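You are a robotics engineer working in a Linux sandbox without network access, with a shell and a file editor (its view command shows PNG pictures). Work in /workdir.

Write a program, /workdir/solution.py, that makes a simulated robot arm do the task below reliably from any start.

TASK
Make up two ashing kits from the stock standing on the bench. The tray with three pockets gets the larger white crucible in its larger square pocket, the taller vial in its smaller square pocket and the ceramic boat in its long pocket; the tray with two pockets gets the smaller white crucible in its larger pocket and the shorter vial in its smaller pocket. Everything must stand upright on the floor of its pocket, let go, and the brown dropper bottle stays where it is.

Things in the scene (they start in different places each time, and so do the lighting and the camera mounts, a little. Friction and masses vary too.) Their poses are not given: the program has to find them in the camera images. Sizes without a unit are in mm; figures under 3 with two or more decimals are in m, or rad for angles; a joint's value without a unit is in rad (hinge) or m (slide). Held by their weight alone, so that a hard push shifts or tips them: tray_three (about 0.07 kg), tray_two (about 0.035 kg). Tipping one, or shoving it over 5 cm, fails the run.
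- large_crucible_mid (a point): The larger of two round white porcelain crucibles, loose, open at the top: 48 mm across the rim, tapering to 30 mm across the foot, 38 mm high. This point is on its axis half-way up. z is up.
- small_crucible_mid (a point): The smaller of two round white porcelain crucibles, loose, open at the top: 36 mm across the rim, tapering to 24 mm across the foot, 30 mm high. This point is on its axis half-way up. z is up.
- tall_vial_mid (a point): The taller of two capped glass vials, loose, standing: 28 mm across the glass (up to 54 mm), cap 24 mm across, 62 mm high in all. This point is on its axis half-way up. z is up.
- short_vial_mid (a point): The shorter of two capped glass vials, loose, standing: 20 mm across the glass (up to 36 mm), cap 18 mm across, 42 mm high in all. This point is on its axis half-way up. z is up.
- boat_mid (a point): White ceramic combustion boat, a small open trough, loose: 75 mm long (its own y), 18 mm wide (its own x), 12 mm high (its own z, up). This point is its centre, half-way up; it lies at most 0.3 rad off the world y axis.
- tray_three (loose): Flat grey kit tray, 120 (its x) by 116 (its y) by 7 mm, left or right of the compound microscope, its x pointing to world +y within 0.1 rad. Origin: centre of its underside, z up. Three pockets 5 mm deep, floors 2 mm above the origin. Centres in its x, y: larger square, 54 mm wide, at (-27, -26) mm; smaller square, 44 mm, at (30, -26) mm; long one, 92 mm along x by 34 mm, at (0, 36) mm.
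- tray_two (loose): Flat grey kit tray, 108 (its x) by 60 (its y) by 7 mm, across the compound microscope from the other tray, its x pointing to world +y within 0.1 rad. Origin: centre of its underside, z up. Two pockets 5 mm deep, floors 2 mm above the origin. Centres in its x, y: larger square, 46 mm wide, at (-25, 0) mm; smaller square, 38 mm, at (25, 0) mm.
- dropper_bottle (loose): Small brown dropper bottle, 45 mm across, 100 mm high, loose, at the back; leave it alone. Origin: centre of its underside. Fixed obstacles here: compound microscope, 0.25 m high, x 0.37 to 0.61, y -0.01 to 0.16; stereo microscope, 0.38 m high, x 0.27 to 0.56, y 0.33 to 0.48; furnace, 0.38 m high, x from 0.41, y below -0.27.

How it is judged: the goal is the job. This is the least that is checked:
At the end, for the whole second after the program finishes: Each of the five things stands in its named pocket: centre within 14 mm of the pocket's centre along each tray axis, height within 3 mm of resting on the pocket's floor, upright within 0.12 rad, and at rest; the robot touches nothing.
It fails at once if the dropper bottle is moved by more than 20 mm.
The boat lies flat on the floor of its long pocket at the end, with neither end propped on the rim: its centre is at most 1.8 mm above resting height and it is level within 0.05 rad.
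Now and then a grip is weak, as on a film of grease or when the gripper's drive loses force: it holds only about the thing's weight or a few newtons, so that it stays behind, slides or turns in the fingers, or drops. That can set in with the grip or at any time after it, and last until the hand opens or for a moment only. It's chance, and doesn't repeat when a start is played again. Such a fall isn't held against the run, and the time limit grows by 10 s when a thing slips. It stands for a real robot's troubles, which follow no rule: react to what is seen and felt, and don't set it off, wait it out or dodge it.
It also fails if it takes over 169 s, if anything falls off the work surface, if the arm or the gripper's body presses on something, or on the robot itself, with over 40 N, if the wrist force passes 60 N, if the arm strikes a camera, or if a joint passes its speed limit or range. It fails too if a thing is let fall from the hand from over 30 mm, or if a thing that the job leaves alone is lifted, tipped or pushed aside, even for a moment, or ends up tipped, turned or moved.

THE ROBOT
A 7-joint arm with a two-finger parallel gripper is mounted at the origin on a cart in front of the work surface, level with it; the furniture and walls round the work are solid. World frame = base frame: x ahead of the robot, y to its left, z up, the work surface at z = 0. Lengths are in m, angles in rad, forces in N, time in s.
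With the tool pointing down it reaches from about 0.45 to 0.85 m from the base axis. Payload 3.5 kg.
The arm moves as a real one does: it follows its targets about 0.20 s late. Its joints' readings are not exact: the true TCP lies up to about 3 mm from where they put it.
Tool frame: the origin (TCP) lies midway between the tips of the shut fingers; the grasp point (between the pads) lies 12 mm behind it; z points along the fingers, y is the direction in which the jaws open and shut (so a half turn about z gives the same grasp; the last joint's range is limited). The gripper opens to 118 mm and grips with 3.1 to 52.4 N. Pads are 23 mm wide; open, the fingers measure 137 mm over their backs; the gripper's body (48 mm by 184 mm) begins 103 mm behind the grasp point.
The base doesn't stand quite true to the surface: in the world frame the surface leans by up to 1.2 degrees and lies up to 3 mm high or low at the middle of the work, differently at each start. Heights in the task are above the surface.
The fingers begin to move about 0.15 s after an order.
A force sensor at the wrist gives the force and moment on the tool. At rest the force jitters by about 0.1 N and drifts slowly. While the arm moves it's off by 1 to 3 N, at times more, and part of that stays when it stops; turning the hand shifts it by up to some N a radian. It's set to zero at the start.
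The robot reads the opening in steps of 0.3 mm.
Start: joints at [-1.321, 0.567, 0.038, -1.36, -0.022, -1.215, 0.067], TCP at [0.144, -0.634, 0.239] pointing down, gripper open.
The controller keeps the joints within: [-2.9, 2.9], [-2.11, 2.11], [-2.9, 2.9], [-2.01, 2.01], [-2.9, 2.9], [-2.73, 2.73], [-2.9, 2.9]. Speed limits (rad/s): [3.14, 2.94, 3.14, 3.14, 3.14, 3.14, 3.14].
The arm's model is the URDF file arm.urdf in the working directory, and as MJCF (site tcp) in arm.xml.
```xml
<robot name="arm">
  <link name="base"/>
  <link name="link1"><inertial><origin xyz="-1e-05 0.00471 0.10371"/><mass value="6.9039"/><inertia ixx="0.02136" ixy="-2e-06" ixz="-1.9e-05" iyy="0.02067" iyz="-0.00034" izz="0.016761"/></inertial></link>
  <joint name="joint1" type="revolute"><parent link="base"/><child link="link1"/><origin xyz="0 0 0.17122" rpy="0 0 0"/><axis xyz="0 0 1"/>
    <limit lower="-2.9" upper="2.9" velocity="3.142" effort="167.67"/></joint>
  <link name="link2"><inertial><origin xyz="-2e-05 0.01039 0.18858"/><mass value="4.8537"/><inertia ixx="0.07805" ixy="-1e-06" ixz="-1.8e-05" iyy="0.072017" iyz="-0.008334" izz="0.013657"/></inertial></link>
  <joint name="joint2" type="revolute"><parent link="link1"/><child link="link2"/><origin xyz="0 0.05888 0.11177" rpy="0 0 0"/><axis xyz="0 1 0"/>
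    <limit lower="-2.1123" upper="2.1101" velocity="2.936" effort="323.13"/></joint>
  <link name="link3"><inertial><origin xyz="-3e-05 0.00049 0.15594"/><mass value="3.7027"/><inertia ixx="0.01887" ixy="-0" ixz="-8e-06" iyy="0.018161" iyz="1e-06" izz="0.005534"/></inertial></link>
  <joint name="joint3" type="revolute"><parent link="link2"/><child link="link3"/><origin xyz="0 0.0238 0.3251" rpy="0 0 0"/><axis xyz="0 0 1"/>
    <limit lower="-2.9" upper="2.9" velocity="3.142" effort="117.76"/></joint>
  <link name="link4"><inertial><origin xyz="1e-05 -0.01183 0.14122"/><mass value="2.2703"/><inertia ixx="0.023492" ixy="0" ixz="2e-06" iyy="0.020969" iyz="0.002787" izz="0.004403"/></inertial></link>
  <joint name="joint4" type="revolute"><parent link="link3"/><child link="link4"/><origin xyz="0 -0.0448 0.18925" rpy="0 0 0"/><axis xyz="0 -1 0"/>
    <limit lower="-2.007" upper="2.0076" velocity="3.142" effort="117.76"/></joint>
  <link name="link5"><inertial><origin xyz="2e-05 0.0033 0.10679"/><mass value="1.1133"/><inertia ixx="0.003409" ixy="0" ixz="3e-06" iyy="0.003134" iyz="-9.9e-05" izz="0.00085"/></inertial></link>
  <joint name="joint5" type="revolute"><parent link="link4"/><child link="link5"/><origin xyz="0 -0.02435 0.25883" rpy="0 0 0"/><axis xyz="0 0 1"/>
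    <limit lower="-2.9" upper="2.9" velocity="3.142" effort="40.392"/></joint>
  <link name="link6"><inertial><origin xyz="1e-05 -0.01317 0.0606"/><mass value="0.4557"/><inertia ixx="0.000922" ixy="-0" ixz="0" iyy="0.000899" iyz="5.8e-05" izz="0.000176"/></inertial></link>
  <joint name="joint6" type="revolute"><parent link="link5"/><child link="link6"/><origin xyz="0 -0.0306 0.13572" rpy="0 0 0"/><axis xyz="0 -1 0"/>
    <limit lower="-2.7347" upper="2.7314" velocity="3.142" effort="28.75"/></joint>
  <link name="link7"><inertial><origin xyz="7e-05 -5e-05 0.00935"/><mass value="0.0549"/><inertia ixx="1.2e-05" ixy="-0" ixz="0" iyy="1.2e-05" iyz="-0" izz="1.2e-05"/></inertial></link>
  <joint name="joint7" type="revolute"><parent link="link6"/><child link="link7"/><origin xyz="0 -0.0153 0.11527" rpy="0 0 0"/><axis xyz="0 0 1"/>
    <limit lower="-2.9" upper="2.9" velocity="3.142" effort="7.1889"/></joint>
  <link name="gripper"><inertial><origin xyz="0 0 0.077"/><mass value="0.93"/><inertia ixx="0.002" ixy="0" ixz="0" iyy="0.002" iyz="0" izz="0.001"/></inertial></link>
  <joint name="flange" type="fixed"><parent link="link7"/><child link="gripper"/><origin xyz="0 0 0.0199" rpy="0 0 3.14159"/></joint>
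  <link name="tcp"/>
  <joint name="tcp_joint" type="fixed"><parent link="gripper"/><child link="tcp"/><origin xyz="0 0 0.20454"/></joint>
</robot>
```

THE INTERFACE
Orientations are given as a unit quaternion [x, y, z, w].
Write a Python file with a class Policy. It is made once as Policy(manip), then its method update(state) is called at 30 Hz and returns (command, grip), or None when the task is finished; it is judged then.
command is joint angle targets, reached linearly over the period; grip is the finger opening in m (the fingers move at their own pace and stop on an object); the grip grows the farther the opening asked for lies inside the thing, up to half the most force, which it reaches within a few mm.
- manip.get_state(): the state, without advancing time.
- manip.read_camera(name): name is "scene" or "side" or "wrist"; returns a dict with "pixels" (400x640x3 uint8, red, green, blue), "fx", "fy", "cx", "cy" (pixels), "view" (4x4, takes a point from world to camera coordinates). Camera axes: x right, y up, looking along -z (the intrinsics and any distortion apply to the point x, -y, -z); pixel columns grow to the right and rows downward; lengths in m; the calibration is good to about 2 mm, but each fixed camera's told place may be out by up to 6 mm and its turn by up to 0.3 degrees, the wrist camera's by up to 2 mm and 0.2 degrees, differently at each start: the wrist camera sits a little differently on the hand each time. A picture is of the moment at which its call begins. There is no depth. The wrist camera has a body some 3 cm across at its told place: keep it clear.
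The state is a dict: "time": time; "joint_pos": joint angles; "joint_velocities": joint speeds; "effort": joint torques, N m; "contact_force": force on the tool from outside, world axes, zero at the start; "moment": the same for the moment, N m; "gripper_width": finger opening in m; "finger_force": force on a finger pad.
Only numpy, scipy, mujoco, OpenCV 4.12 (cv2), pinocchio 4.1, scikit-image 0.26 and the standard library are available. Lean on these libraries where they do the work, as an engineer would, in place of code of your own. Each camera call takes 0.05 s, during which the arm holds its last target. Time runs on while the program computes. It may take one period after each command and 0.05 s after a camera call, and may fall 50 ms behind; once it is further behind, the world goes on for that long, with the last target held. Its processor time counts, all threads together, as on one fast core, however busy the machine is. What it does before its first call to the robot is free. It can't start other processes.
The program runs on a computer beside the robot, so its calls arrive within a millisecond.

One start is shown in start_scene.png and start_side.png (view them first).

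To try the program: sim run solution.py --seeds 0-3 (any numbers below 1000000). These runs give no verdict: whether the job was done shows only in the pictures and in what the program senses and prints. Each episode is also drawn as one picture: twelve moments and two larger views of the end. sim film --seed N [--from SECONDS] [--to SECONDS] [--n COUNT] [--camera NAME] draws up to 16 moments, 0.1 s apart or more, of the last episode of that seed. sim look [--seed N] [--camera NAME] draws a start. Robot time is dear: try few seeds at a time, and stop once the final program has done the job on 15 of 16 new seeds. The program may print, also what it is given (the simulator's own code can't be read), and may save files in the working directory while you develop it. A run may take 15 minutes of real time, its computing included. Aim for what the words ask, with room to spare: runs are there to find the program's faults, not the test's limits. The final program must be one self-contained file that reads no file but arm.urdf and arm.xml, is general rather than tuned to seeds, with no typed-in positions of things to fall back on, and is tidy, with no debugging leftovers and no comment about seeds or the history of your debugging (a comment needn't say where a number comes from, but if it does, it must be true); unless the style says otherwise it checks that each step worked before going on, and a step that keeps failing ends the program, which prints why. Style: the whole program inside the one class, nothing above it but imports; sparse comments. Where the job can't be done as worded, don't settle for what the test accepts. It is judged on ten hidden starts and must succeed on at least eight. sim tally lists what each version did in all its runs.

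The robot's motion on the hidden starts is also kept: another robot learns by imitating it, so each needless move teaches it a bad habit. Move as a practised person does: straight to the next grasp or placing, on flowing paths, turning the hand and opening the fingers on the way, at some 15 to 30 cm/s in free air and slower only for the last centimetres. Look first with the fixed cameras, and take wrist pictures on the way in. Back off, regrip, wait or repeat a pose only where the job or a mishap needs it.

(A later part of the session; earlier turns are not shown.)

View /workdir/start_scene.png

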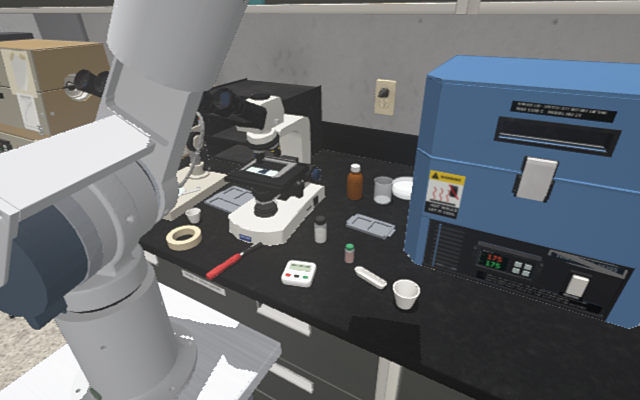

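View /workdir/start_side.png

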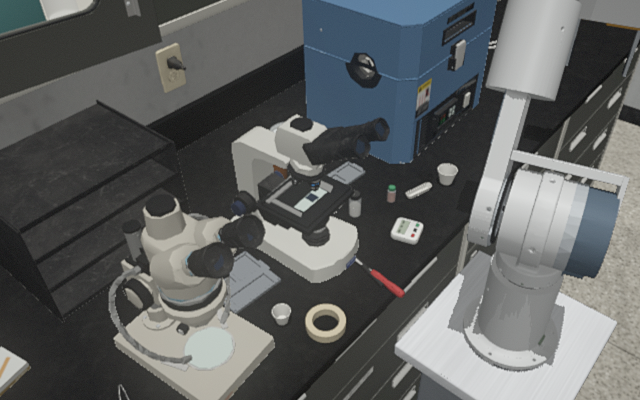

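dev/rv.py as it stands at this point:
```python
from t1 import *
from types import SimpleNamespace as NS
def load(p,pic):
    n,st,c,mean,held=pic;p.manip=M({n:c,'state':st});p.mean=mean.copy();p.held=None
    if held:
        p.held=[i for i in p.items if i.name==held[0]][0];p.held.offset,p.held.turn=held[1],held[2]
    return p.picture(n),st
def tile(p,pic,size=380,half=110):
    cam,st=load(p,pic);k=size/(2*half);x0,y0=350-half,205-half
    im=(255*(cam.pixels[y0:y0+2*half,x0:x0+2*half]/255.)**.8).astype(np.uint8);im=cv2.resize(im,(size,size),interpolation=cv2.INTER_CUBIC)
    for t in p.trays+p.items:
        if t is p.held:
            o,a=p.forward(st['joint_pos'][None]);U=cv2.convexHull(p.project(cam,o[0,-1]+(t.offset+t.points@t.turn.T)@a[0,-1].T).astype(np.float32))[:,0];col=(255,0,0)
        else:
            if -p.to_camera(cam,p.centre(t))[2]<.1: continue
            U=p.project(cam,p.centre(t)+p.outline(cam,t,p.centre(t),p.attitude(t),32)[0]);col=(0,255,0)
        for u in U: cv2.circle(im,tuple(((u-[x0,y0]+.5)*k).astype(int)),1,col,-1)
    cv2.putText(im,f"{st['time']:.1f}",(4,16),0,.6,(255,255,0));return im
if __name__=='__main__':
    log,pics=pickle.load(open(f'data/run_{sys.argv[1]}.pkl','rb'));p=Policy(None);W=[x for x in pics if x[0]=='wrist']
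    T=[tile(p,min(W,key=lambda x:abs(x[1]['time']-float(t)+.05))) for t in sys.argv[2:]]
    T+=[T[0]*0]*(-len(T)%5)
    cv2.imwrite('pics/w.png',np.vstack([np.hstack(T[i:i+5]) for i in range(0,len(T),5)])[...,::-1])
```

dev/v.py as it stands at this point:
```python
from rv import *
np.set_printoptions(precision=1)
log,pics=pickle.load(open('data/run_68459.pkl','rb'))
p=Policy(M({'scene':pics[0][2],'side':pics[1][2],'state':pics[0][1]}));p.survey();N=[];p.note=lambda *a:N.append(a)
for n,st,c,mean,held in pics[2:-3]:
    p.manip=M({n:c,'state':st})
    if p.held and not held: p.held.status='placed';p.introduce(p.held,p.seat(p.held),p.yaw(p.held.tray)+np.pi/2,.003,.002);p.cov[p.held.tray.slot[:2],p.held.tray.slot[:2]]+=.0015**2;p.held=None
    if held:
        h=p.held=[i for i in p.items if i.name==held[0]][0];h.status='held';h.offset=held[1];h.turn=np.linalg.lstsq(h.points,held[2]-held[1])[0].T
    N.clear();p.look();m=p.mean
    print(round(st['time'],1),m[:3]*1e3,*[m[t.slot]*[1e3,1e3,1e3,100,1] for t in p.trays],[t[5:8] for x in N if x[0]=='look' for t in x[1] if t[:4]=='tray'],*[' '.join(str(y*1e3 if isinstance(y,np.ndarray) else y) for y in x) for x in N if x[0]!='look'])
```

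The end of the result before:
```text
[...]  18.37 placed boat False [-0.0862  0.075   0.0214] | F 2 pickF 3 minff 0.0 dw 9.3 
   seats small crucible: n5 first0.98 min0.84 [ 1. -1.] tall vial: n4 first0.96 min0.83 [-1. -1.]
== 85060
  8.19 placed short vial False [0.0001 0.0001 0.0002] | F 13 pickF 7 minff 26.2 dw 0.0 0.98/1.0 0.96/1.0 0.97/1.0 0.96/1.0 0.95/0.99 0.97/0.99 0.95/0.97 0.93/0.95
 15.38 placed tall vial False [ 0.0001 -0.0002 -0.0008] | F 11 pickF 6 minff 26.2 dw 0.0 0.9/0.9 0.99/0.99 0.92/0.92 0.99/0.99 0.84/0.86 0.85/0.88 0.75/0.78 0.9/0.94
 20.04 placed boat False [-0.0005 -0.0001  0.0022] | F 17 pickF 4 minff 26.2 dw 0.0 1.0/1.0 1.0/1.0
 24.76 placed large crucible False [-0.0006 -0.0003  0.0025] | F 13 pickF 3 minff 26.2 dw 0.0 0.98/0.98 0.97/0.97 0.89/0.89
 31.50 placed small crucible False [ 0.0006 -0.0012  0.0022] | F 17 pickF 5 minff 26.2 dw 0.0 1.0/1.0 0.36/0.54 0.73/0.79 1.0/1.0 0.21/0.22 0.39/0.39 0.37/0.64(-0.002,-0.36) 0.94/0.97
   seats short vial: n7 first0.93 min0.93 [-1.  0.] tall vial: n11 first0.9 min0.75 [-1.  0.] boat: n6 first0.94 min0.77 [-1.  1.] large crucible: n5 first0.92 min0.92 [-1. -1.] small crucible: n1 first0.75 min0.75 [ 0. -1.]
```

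```bash
cd /workdir; cat >> dev/rv.py <<'E'
E
cat > dev/v.py <<'E'
from rv import *
p=Policy(None);T=[]
for k,ts in ((83028,(16.3,17,18.2,19.1,19.5)),(83028,(20.0,21,25.3,26.4,32)),(84723,(14.3,15.6,19.4,20.6,36)),(68458,(16.9,17.3,18.5,19,21))):
    log,pics=pickle.load(open(f'data/run_{k}.pkl','rb'));W=[x for x in pics if x[0]=='wrist']
    T+=[tile(p,min(W,key=lambda x:abs(x[1]['time']-t))) for t in ts]
cv2.imwrite('pics/w.png',np.vstack([np.hstack(T[i:i+5]) for i in range(0,len(T),5)])[...,::-1])
for k,a,b in ((83028,15.9,19),(83028,20.2,21.2),(84723,14.7,15.6),(68458,17.3,18.5)):
    log,pics=pickle.load(open(f'data/run_{k}.pkl','rb'));print(k)
    for l in log[::2]:
        if a<l[0]['time']<b: print(round(l[0]['time'],2),(p.forward(l[0]['joint_pos'][None])[0][0,-1]*1e3).round(1),l[0]['contact_force'].round(1),round(l[0]['gripper_width']*1e3,1),round(l[2]*1e3,1),round(l[0]['finger_force'],1))
E
python3 dev/v.py; grep -h "style boat\|gripped boat" data/run_{83028,84723,68458,55990,64822,85060}.txt
```

View /workdir/pics/w.png

```text
83028
15.97 [ 413.2 -157.9   59.2] [ 0.8 -1.9 -1. ] 51.9 52.0 0.0
16.04 [ 409.3 -158.9   50.3] [-1.6 -1.3 -1.3] 51.9 52.0 0.0
16.11 [ 407.4 -159.5   41.8] [-0.8  0.1 -2.3] 51.9 52.0 0.0
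16.18 [ 406.4 -159.8   34.4] [ 0.3 -1.3 -1.4] 51.9 52.0 0.0
16.24 [ 406.  -159.8   28.3] [ 0.3 -0.7  0.5] 51.9 52.0 0.0
16.31 [ 406.  -159.6   23.6] [ 0.3 -0.6  0. ] 51.9 52.0 0.0
16.38 [ 405.7 -159.9   20.2] [-0.1 -0.9 -0.3] 51.9 52.0 0.0
16.44 [ 404.5 -160.5   17.7] [-0.4 -0.3 -0.4] 51.9 52.0 0.0
16.51 [ 403.5 -161.1   16.2] [-0.7 -0.5 -0.3] 51.9 52.0 0.0
16.57 [ 402.8 -161.6   15.3] [ 0.  -0.3 -0.5] 51.9 26.0 0.0
16.64 [ 402.3 -161.9   14.8] [-0.5 -0.1 -0.3] 51.9 26.0 0.0
16.71 [ 401.9 -162.1   14.5] [-0.2 -0.6 -0.3] 51.0 26.0 0.0
16.77 [ 401.7 -162.3   14.3] [-0.2 -0.4 -0.8] 41.1 26.0 0.0
16.84 [ 401.5 -162.4   14.2] [0.3 0.4 1.9] 33.9 26.0 26.2
16.91 [ 401.4 -162.7   14.2] [-0.2  0.7  1.9] 33.9 26.0 26.2
16.98 [ 401.3 -163.    14.2] [-0.1  0.6  1.8] 33.9 26.0 26.2
17.04 [ 401.3 -163.3   14.3] [ 0.4  0.3 -0.7] 34.2 26.0 8.3
17.11 [ 399.7 -164.6   16.3] [ 0.6  0.1 -0.6] 34.8 26.0 3.1
17.18 [ 398.2 -166.4   22.3] [ 0.9  0.7 -2.9] 33.3 26.0 26.2
17.24 [ 397.  -168.7   31.7] [-0.2 -1.4 -2.6] 33.3 26.0 26.2
17.31 [ 395.6 -170.3   42.1] [ 0.2 -1.2 -1.9] 33.3 26.0 26.2
17.38 [ 395.3 -169.8   51.5] [-0.6 -1.6 -0.9] 33.3 26.0 26.2
17.44 [ 399.1 -168.5   59.4] [-1.   0.1 -1.3] 33.3 26.0 26.2
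17.56 [ 412.8 -170.3   68. ] [-1.4 -0.6  0.2] 33.3 26.0 26.2
17.62 [ 424.  -171.7   70.1] [-1.6  0.1 -0.6] 33.3 26.0 26.2
17.69 [ 437.1 -174.6   70.7] [ 0.8 -0.8  1.1] 33.3 26.0 26.2
17.76 [ 452.8 -177.2   69.7] [ 1.4 -0.7 -0. ] 33.3 26.0 26.2
17.82 [ 468.8 -179.7   67.9] [-1.1  2.  -1.3] 33.3 26.0 26.2
17.89 [ 483.2 -182.4   65.2] [-0.6  0.2 -0.6] 33.3 26.0 26.2
17.96 [ 494.8 -184.8   61. ] [-0.2 -0.7 -1.1] 33.3 26.0 26.2
18.02 [ 504.  -186.6   56.8] [ 0.4 -1.3  0.3] 33.3 26.0 26.2
18.14 [ 512.8 -188.5   45.7] [ 0.5 -2.2 -0.7] 33.3 26.0 26.2
18.21 [ 515.8 -188.4   39. ] [ 1.3 -1.3 -0.4] 33.3 26.0 26.2
18.27 [ 518.2 -187.8   33. ] [ 0.5  0.3 -0.9] 33.3 26.0 26.2
18.34 [ 519.8 -187.3   28.5] [ 0.6  0.6 -0.3] 33.3 26.0 26.2
18.41 [ 521.  -187.1   25.3] [-0.3 -0.3 -0.8] 33.3 26.0 26.2
18.48 [ 521.7 -187.2   23.2] [-2.1  0.9 11.8] 33.3 50.0 26.2
18.54 [ 521.9 -187.5   22.7] [-3.5  2.  23.8] 33.3 50.0 26.2
18.61 [ 522.1 -187.5   22.7] [-3.5  1.7 19.4] 33.3 50.0 26.2
18.77 [ 522.8 -186.9   22.2] [-0.  -0.3 -0.7] 48.5 50.0 0.0
18.84 [ 522.8 -186.8   22.2] [-0.  -0.1 -0.5] 49.8 50.0 0.0
18.91 [ 522.9 -186.7   22.2] [ 0.2 -0.  -0.9] 49.8 50.0 0.0
18.98 [ 523.3 -186.4   23.9] [ 0.2 -0.2 -0.8] 50.1 50.0 0.0
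83028
20.21 [ 372.9 -213.3   59.8] [-1.  -0.1 -0.7] 35.8 35.6 0.0
20.32 [ 371.9 -224.1   47.9] [-0.6  0.3 -0.9] 35.8 35.6 0.0
20.39 [ 371.5 -228.1   39.5] [-0.9 -1.7 -1. ] 35.8 35.6 0.0
20.46 [ 371.5 -230.4   31.2] [ 0.1 -1.4 -0.6] 35.8 35.6 0.0
20.52 [ 371.3 -231.8   23.6] [ 0.3 -0.7  0. ] 35.8 35.6 0.0
20.59 [ 371.1 -232.6   17.3] [ 0.2  0.1 -0.7] 35.8 35.6 0.0
20.66 [ 371.1 -233.    12.6] [ 0.2 -0.9 -0.7] 35.8 35.6 0.0
20.73 [ 370.6 -233.3    9.1] [-1.1 -0.  -0.6] 35.8 35.6 0.0
20.79 [ 369.3 -233.7    6.9] [-0.  -0.9 -1.2] 35.8 35.6 0.0
20.86 [ 368.2 -234.1    5.5] [ 0.1 -0.5 -0.6] 35.8 8.0 0.0
20.93 [ 367.5 -234.4    4.8] [ 0.9 -0.3 -0.3] 35.8 8.0 0.0
20.99 [ 367.  -234.6    4.4] [ 0.2 -0.  -0.5] 35.8 8.0 0.0
21.06 [ 366.7 -234.7    4.1] [ 0.1 -0.1 -0.7] 30.5 8.0 0.0
21.12 [ 366.3 -234.8    3.9] [-0.3  0.1 -0.2] 17.7 8.0 2.5
84723
14.72 [373.1 247.4  67.7] [ 1.3  1.8 -0.6] 40.4 40.3 0.0
14.83 [361.5 250.2  55.6] [1.1 0.5 0.4] 40.4 40.3 0.0
14.9 [358.2 251.3  47.2] [ 2.2  1.2 -1.4] 40.4 40.3 0.0
14.97 [356.6 252.6  39.2] [ 0.8  1.4 -0.6] 40.4 40.3 0.0
15.03 [356.  253.4  32.1] [ 1.7  0.6 -0.5] 40.4 40.3 0.0
15.1 [355.8 253.8  26.2] [ 1.4  1.1 -0.7] 40.4 40.3 0.0
15.17 [355.8 254.   21.8] [ 1.7  0.7 -0.7] 40.4 40.3 0.0
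15.23 [355.7 253.7  18.6] [ 1.9  0.6 -0.2] 40.4 40.3 0.0
15.3 [355.4 253.   16.4] [ 2.   1.2 -0.3] 40.4 40.3 0.0
15.37 [355.  252.5  15.1] [1.9 0.4 0.3] 40.4 8.0 0.0
15.43 [354.7 252.3  14.4] [1.3 0.9 0.5] 40.4 8.0 0.0
15.5 [354.5 252.2  14. ] [1.4 1.  0.3] 39.5 8.0 0.0
15.57 [354.3 252.2  13.8] [1.5 0.7 0.3] 29.2 8.0 0.0
68458
17.33 [425.3 -76.9  35.5] [-0.9  0.7 -1.1] 33.9 34.0 0.0
17.4 [424.7 -76.7  28.9] [-0.1  1.5 -0.2] 33.9 34.0 0.0
17.47 [423.7 -76.5  23.2] [ 0.7 -0.2 -0.9] 33.9 34.0 0.0
17.53 [422.2 -76.7  18.5] [ 0.6 -0.1 -0.4] 33.9 34.0 0.0
17.6 [420.9 -77.1  15. ] [-0.1 -0.4 -0.4] 33.9 34.0 0.0
17.67 [420.  -77.4  12.9] [-0.3  0.2 -0.9] 33.9 8.0 0.0
17.73 [419.5 -77.5  11.8] [ 0.1 -0.2 -0.3] 33.9 8.0 0.0
17.8 [419.3 -78.   11.5] [ 0.3 -0.3  0. ] 33.3 8.0 0.0
17.87 [419.1 -78.5  11.4] [ 0.4 -0.3 -0.1] 23.0 8.0 0.0
17.93 [419.  -78.7  11.4] [0.4 0.4 3. ] 17.1 8.0 26.2
18.0 [419.  -78.9  11.4] [0.3 0.6 3.3] 17.1 8.0 26.2
18.07 [419.  -78.9  11.4] [0.5 0.3 2.6] 17.1 8.0 26.2
18.13 [418.9 -78.9  11.4] [ 0.4 -0.4 -0.2] 17.7 8.0 4.6
18.2 [417.4 -79.7  12.9] [ 0.3 -0.7 -0.7] 17.7 8.0 2.0
18.27 [415.2 -80.9  18.4] [ 0.2 -0.8 -1.2] 11.8 8.0 0.0
18.33 [413.5 -81.6  27. ] [-0.9 -1.3 -1. ] 9.0 8.0 0.0
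 18.61 style boat [-1.7778 -0.173   0.     -1.2   ] [ 1.5967 -0.173   0.     -0.57  ] 17.0
 21.16 gripped boat [-0.0002  0.      0.0005] 0.016172000000000002 25.302136848550383
 13.30 style boat [ 1.728 -0.173  0.    -1.03 ] [ 1.4891 -0.173   0.      0.14  ] 10.0
 15.63 gripped boat [-0.0012 -0.      0.0006] 0.017416 23.399502989877536
 15.34 style boat [-1.7811  0.      0.     -1.03  ] [-1.5985  0.      0.     -0.49  ] 3.4
 17.90 gripped boat [ 0.0005  0.     -0.0009] 0.017105000000000002 26.935574723495545
  6.96 style boat [ 1.3387 -0.021   0.     -0.73  ] [ 1.4843 -0.021   0.     -0.49  ] 2.7
  9.32 gripped boat [ 0.0001 -0.     -0.0008] 0.017105000000000002 27.435053202366362
 11.87 style boat [ 1.5495 -0.151   0.     -0.57  ] [ 1.5312 -0.173   0.     -0.65  ] 9.9
 14.07 gripped boat [-0.0007 -0.      0.0003] 0.017105000000000002 26.34120589531598
 15.51 style boat [-1.3014 -0.022   0.     -1.03  ] [-1.548 -0.022  0.    -0.49 ] 1.9
 18.14 gripped boat [ 0.0001  0.     -0.0008] 0.017105000000000002 27.4797941738222
```

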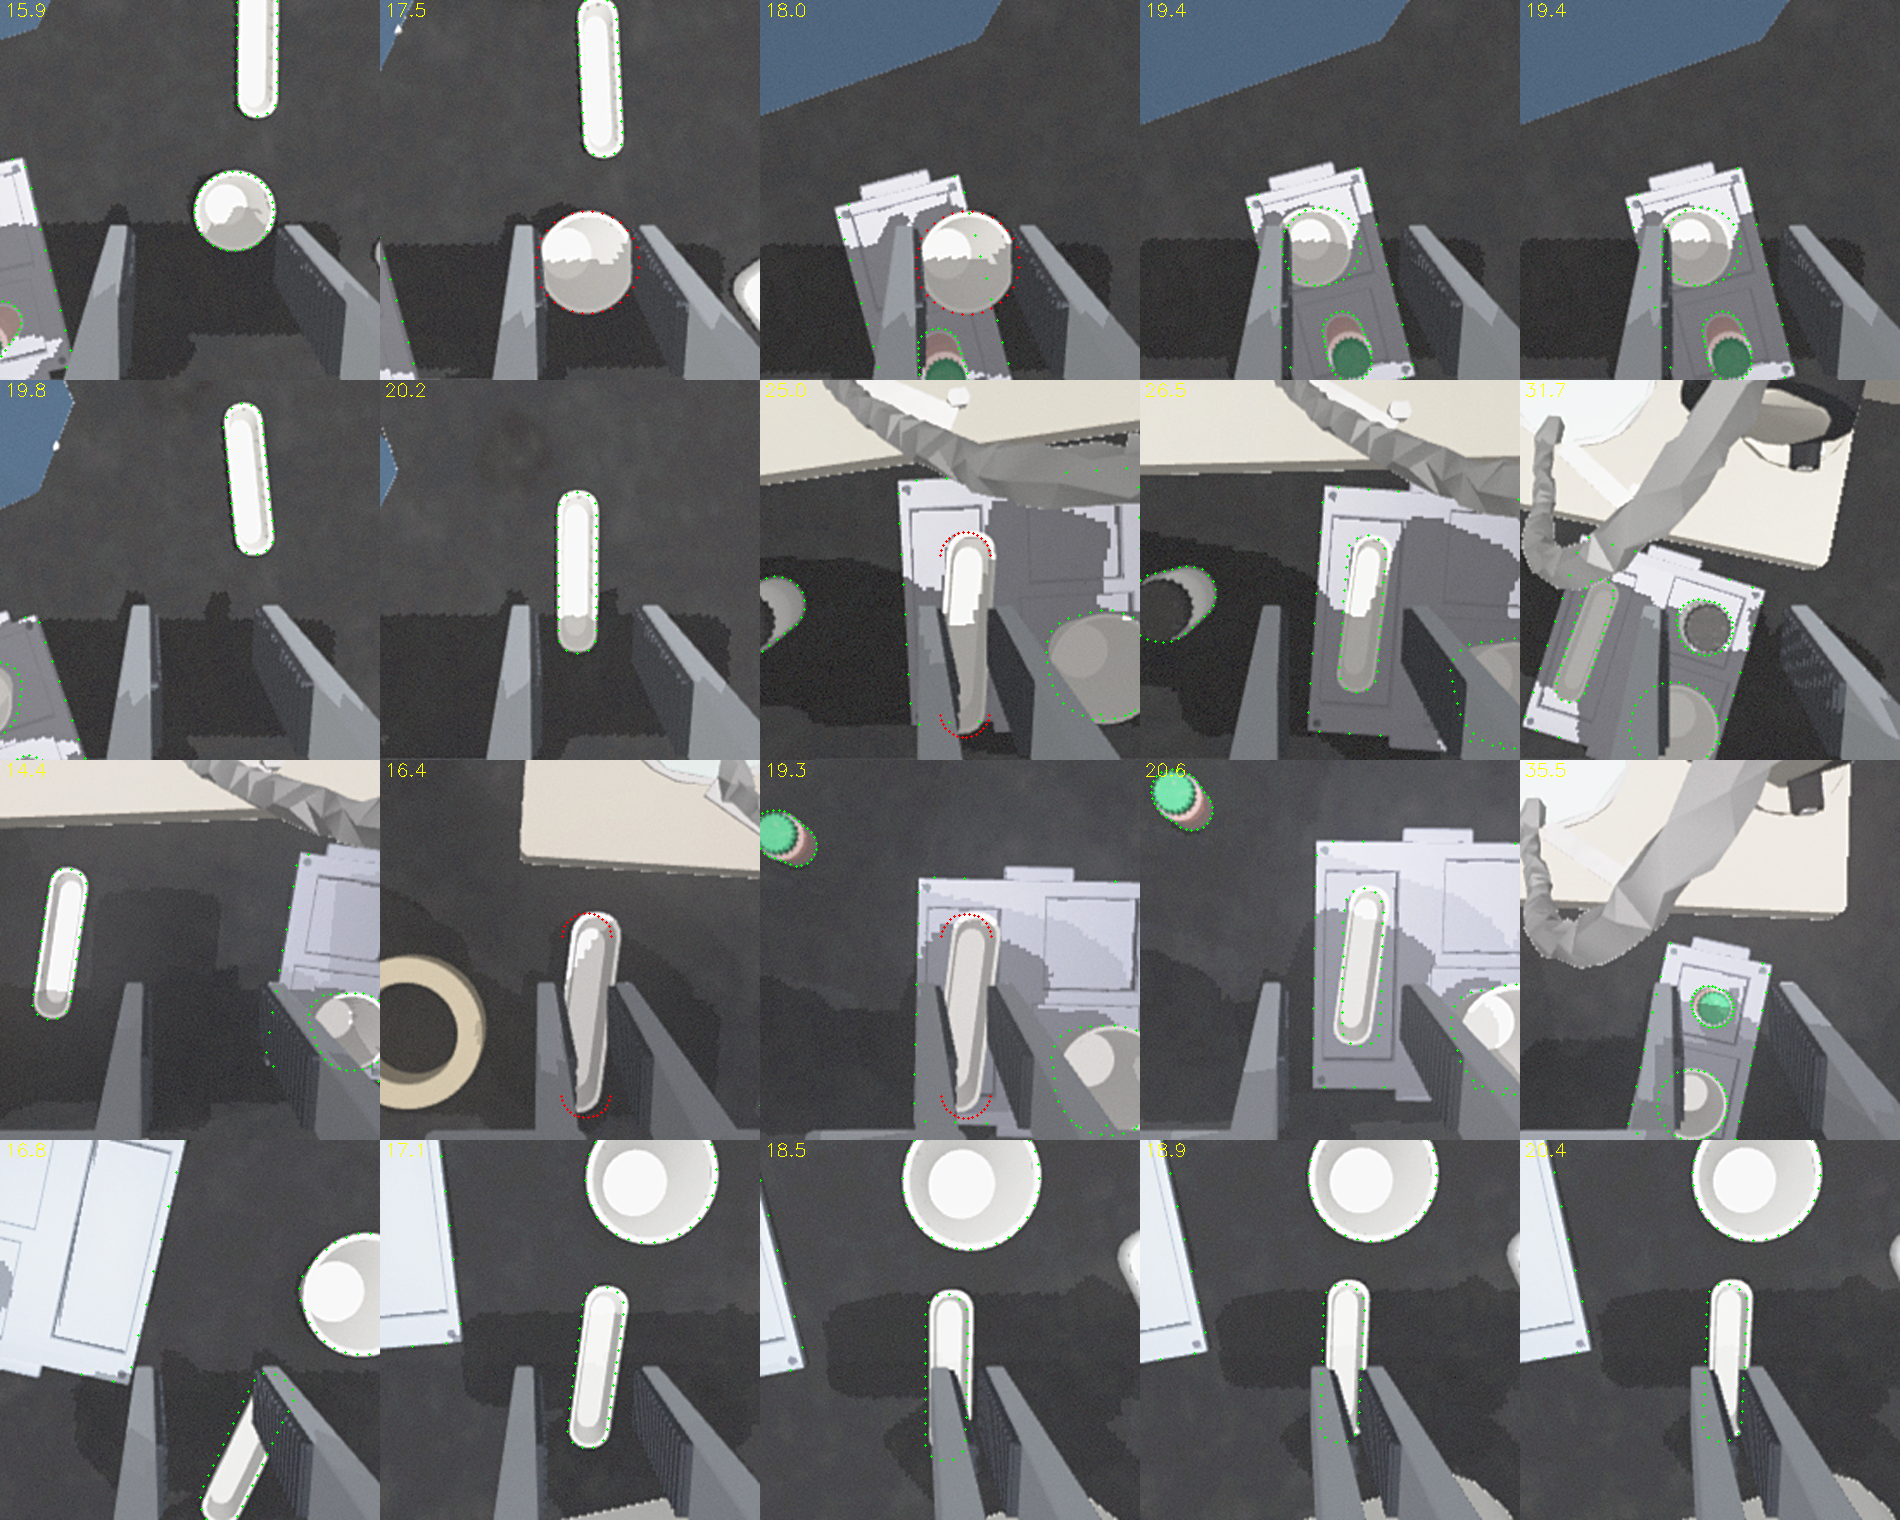

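```bash
cd /workdir; cat > dev/v.py <<'E'
from rv import *
import matplotlib; matplotlib.use('Agg')
E
cat > dev/v.py <<'E'
from rv import *
np.set_printoptions(precision=1)
p=Policy(None)
log,pics=pickle.load(open('data/run_68458.pkl','rb'))
t=np.array([l[0]['time'] for l in log]);q=np.array([l[0]['joint_pos'] for l in log]);c=np.array([l[1] for l in log])
X=p.forward(q)[0][:,-1]*1e3;C=p.forward(c)[0][:,-1]*1e3
for i in np.flatnonzero((t>16.9)&(t<18.1))[::1]: print(round(t[i],2),C[i],X[i],(c[i]-c[t<17.95][-1])*1e3,(q[i]-c[t<17.95][-1])*1e3)
for k in (68458,83028,84723,55990):
  log,pics=pickle.load(open(f'data/run_{k}.pkl','rb'))
  t=np.array([l[0]['time'] for l in log]);q=np.array([l[0]['joint_pos'] for l in log]);c=np.array([l[1] for l in log])
  T=np.ravel(np.c_[t+1/30,np.r_[t[1:],t[-1]+1]+1e-6]);Cc=np.repeat(c,2,0)
  out=[]
  for j in range(7):
    L=np.arange(.1,.35,.005);e=[np.std(np.interp(t-l,T,Cc[:,j])-q[:,j]) for l in L];out.append((round(L[np.argmin(e)],3),round(min(e)*1e3,1)))
  print(k,*[f'{a} ({b})' for a,b in out])
E
python3 dev/v.py
```

```text
16.92 [420.1 -81.9  56.2] [ 434.2 -100.2   57.9] [  22.2 -105.3   -5.    20.  -151.2    1.5   81.8] [  20.7 -117.9   26.3   42.1 -219.9   73.7  -81.6]
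16.95 [419.7 -80.7  52.8] [432.3 -97.4  58.6] [  19.   -99.9   -2.6   16.9 -139.1    1.3   89. ] [  23.2 -114.1   16.2   40.5 -207.4   58.   -59.9]
16.98 [419.4 -79.9  48.6] [430.7 -94.4  59.2] [  16.1  -91.5   -1.    14.1 -124.6    1.5   88.1] [  24.2 -112.6    9.6   38.8 -197.1   44.8  -36.2]
17.02 [419.2 -79.5  43.9] [429.5 -91.6  59.5] [  13.5  -81.1   -0.1   11.6 -108.7    1.9   81.3] [  24.2 -112.5    5.6   36.8 -187.9   34.2  -12.5]
17.05 [419.1 -79.3  39.1] [428.6 -88.6  59.3] [ 11.1 -69.7   0.4   9.5 -92.5   2.2  71.2] [  24.3 -112.5    3.5   34.5 -178.9   26.     9. ]
17.08 [419.1 -79.1  31.2] [428.  -85.6  58.5] [  7.6 -50.3   0.6   6.6 -66.1   2.3  52. ] [  24.3 -111.8    2.6   32.1 -169.2   19.7   27. ]
17.12 [418.7 -79.   24.8] [427.6 -82.8  57. ] [  4.9 -34.1   0.5   4.2 -45.1   1.7  35.2] [  23.9 -109.6    2.5   29.6 -158.3   14.9   40.5]
17.2 [418.6 -79.   21.8] [426.9 -78.7  50. ] [  3.8 -26.8   0.4   3.3 -35.4   1.4  27.6] [  20.2  -95.2    2.6   23.4 -125.7    7.9   54. ]
17.23 [418.6 -79.   19.4] [426.4 -78.   46.5] [  2.9 -20.6   0.3   2.4 -27.1   1.2  21.1] [  18.3  -87.     2.6   21.3 -112.9    6.4   54.5]
17.27 [418.5 -79.   17.3] [425.9 -77.5  42.8] [  2.1 -15.3   0.2   1.8 -20.2   1.   15.7] [  16.4  -78.4    2.6   19.3 -100.4    5.3   54.4]
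17.3 [418.5 -79.   15.5] [425.6 -77.2  39.1] [  1.5 -10.9   0.2   1.3 -14.3   0.7  11.1] [ 14.5 -69.5   2.6  17.5 -88.    4.4  50.6]
17.33 [418.5 -79.   14.1] [425.3 -76.9  35.5] [ 1.  -7.1  0.1  0.8 -9.4  0.5  7.3] [ 12.8 -60.7   2.6  16.  -76.    3.6  45.5]
17.37 [418.4 -79.   12.8] [424.9 -76.8  32.1] [ 0.5 -4.   0.1  0.5 -5.3  0.3  4.1] [ 11.3 -52.2   2.6  14.5 -64.9   3.1  40. ]
17.4 [418.4 -79.   11.9] [424.7 -76.7  28.9] [ 0.2 -1.7  0.   0.2 -2.2  0.1  1.8] [  9.9 -44.4   2.6  13.3 -54.7   2.6  34.4]
17.43 [418.4 -79.   11.3] [424.3 -76.6  26. ] [ 0.  -0.1  0.   0.1 -0.2 -0.   0.2] [  8.7 -37.3   2.6  11.9 -45.2   2.1  28.7]
17.47 [418.4 -79.   11. ] [423.7 -76.5  23.2] [-0.1  0.7 -0.  -0.   0.9 -0.1 -0.6] [  7.4 -30.6   2.6  10.2 -36.4   1.7  23.5]
17.5 [418.4 -79.   10.9] [423.  -76.6  20.7] [-0.1  1.  -0.  -0.1  1.3 -0.1 -1. ] [  6.2 -24.6   2.6   8.5 -28.9   1.4  18.7]
17.53 [418.4 -79.   10.8] [422.2 -76.7  18.5] [-0.2  1.1 -0.  -0.1  1.4 -0.1 -1.1] [  5.2 -19.2   2.6   7.  -22.4   1.1  14.6]
17.57 [418.4 -79.   10.8] [421.5 -76.9  16.6] [-0.2  1.1 -0.  -0.1  1.4 -0.1 -1.1] [  4.2 -14.6   2.6   5.7 -17.1   0.8  11.1]
17.6 [418.4 -79.   10.8] [420.9 -77.1  15. ] [-0.2  1.1 -0.  -0.1  1.4 -0.1 -1.1] [  3.3 -10.8   2.6   4.6 -12.8   0.6   8.2]
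17.63 [418.4 -79.   10.8] [420.4 -77.2  13.8] [-0.2  1.1 -0.  -0.1  1.4 -0.1 -1.1] [ 2.6 -7.9  2.6  3.7 -9.4  0.4  6. ]
17.67 [418.4 -79.   10.8] [420.  -77.4  12.9] [-0.2  1.1 -0.  -0.1  1.4 -0.1 -1.1] [ 2.  -5.7  2.6  3.  -6.8  0.3  4.2]
17.7 [418.4 -79.   10.8] [419.8 -77.5  12.3] [-0.2  1.1 -0.  -0.1  1.4 -0.1 -1.1] [ 1.5 -4.1  2.6  2.5 -4.8  0.2  2.8]
17.73 [418.4 -79.   10.8] [419.5 -77.5  11.8] [-0.2  1.1 -0.  -0.1  1.4 -0.1 -1.1] [ 1.1 -3.   2.6  2.  -3.3  0.1  1.8]
17.77 [418.4 -79.   10.8] [419.4 -77.7  11.6] [-0.2  1.1 -0.  -0.1  1.4 -0.1 -1.1] [ 0.9 -2.2  2.2  1.6 -2.1  0.   1.1]
17.8 [418.4 -79.   10.8] [419.3 -78.   11.5] [-0.2  1.1 -0.  -0.1  1.4 -0.1 -1.1] [ 0.6 -1.7  1.7  1.4 -1.3  0.   0.5]
17.83 [418.4 -79.   10.8] [419.2 -78.3  11.5] [-0.2  1.1 -0.  -0.1  1.4 -0.1 -1.1] [ 0.5 -1.3  1.1  1.1 -0.7  0.   0.1]
17.87 [418.4 -79.   10.8] [419.1 -78.5  11.4] [-0.2  1.1 -0.  -0.1  1.4 -0.1 -1.1] [ 0.3 -1.   0.8  0.9 -0.2  0.1 -0.2]
17.9 [418.4 -79.   10.9] [419.1 -78.6  11.4] [-0.1  0.8 -0.  -0.1  1.1 -0.1 -0.8] [ 0.2 -0.7  0.6  0.8  0.1  0.  -0.4]
17.93 [418.4 -79.   11.3] [419.  -78.7  11.4] [0. 0. 0. 0. 0. 0. 0.] [ 0.1 -0.5  0.3  0.7  0.4 -0.  -0.6]
17.97 [418.4 -79.   12.1] [419.  -78.8  11.4] [ 0.3 -2.2  0.   0.2 -2.8  0.2  2.2] [ 0.1 -0.4  0.1  0.6  0.6  0.  -0.7]
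18.0 [418.4 -79.   13.8] [419.  -78.9  11.4] [ 0.9 -6.6  0.1  0.6 -8.6  0.5  6.6] [ 0.1 -0.2 -0.   0.6  0.8 -0.  -0.7]
18.03 [418.4 -79.   16.6] [419.  -78.9  11.4] [  2.  -13.7   0.2   1.3 -17.8   1.   13.7] [ 0.1 -0.2 -0.1  0.5  0.8  0.  -0.8]
18.07 [418.4 -79.   20.4] [419.  -78.9  11.4] [  3.4 -23.4   0.3   2.3 -30.5   1.5  23.5] [ 0.1 -0.2 -0.1  0.6  0.7  0.  -0.8]
68458 0.205 (6.7) 0.21 (6.5) 0.21 (7.3) 0.225 (5.5) 0.205 (10.2) 0.21 (6.7) 0.2 (14.5)
83028 0.205 (6.9) 0.21 (6.5) 0.21 (8.7) 0.225 (5.6) 0.205 (10.7) 0.21 (6.3) 0.2 (13.8)
84723 0.21 (7.9) 0.21 (6.8) 0.21 (11.3) 0.22 (5.7) 0.205 (11.6) 0.205 (8.5) 0.2 (13.6)
55990 0.21 (7.4) 0.21 (6.0) 0.205 (8.3) 0.225 (5.6) 0.205 (9.1) 0.21 (6.6) 0.2 (14.2)
```

```bash
cd /workdir; cat > dev/v.py <<'E'
from rv import *
from scipy.signal import lfilter
from scipy.optimize import least_squares
np.set_printoptions(precision=3)
h=1/300
def data(k):
  log,pics=pickle.load(open(f'data/run_{k}.pkl','rb'))
  t=np.array([l[0]['time'] for l in log]);q=np.array([l[0]['joint_pos'] for l in log]);c=np.array([l[1] for l in log])
  e=np.r_[t[1:],t[-1]+1/30];T=np.ravel(np.c_[e-1/30+1e-6,e]);Cc=np.stack([np.r_[c[:1],c[:-1]],c],1).reshape(-1,7)
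  g=np.arange(0,t[-1],h);return t,q,g,np.stack([np.interp(g,T,Cc[:,j]) for j in range(7)],1)
def sim(x,g,u,t):
  d,w,z=x[:3];u0=u[0];a=[1+2*z*w*h/2,-2+(w*h)**2,1-2*z*w*h/2];y=lfilter([0,(w*h)**2],a,u-u0)+u0
  return np.interp(t-d,g,y),np.interp(t-d,g,np.gradient(y,h))
rows=[]
for k in (68458,83028,84723):
  t,q,g,U=data(k);print(k)
  for j in range(7):
    def f(x):
      y,v=sim(x,g,U[:,j],t);return y-x[3]*np.tanh(v/.02)-q[:,j]
    r=least_squares(f,[.08,15,1,.001],x_scale=[.01,1,.1,.001]);print(j+1,r.x*[1,1,1,1e3],round(r.fun.std()*1e3,2))
    if k==68458:
      y,v=sim(r.x,g,U[:,j],t);im=np.full((140,1600,3),255,np.uint8);m=t>8
      for s_,col in (((q[:,j]-y)*1e4,(0,0,255)),(v*50,(255,0,0)),(v*0,(0,0,0))): cv2.polylines(im,[np.c_[(t[m]-8)*140,70-s_[m]].astype(np.int32)],0,col)
      rows.append(im)
cv2.imwrite('pics/w.png',np.vstack(rows))
E
python3 dev/v.py
```

View /workdir/pics/w.png

```text
68458
1 [ 0.054 14.721  1.039  3.074] 1.86
2 [ 0.072 16.154  1.022  3.056] 2.37
3 [ 0.062 19.256  1.261  6.192] 1.62
4 [ 0.058 18.117  1.346  3.456] 2.56
5 [ 0.05  15.859  1.159  2.189] 1.46
6 [ 0.04  13.21   1.052  2.415] 1.93
7 [ 0.031 12.509  1.021  1.113] 0.66
83028
1 [ 0.064 17.307  1.173  1.852] 2.0
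2 [ 0.085 20.117  1.169  2.304] 2.33
3 [ 0.044 13.228  0.989  6.697] 1.82
4 [ 0.066 21.36   1.506  2.829] 2.94
5 [ 0.053 16.605  1.2    1.984] 1.61
6 [ 0.055 17.67   1.282  2.347] 2.2
7 [ 0.029 12.22   1.008  1.174] 0.79
84723
1 [ 0.063 17.162  1.172  3.58 ] 2.54
2 [ 0.085 21.566  1.248  2.575] 2.52
3 [ 0.059 16.67   1.146  5.72 ] 1.95
4 [ 0.057 18.353  1.349  3.319] 3.09
5 [ 0.038 13.224  1.037  2.996] 1.68
6 [ 0.029 11.664  0.977  3.186] 2.59
7 [ 0.03  12.473  1.021  0.999] 0.73
```

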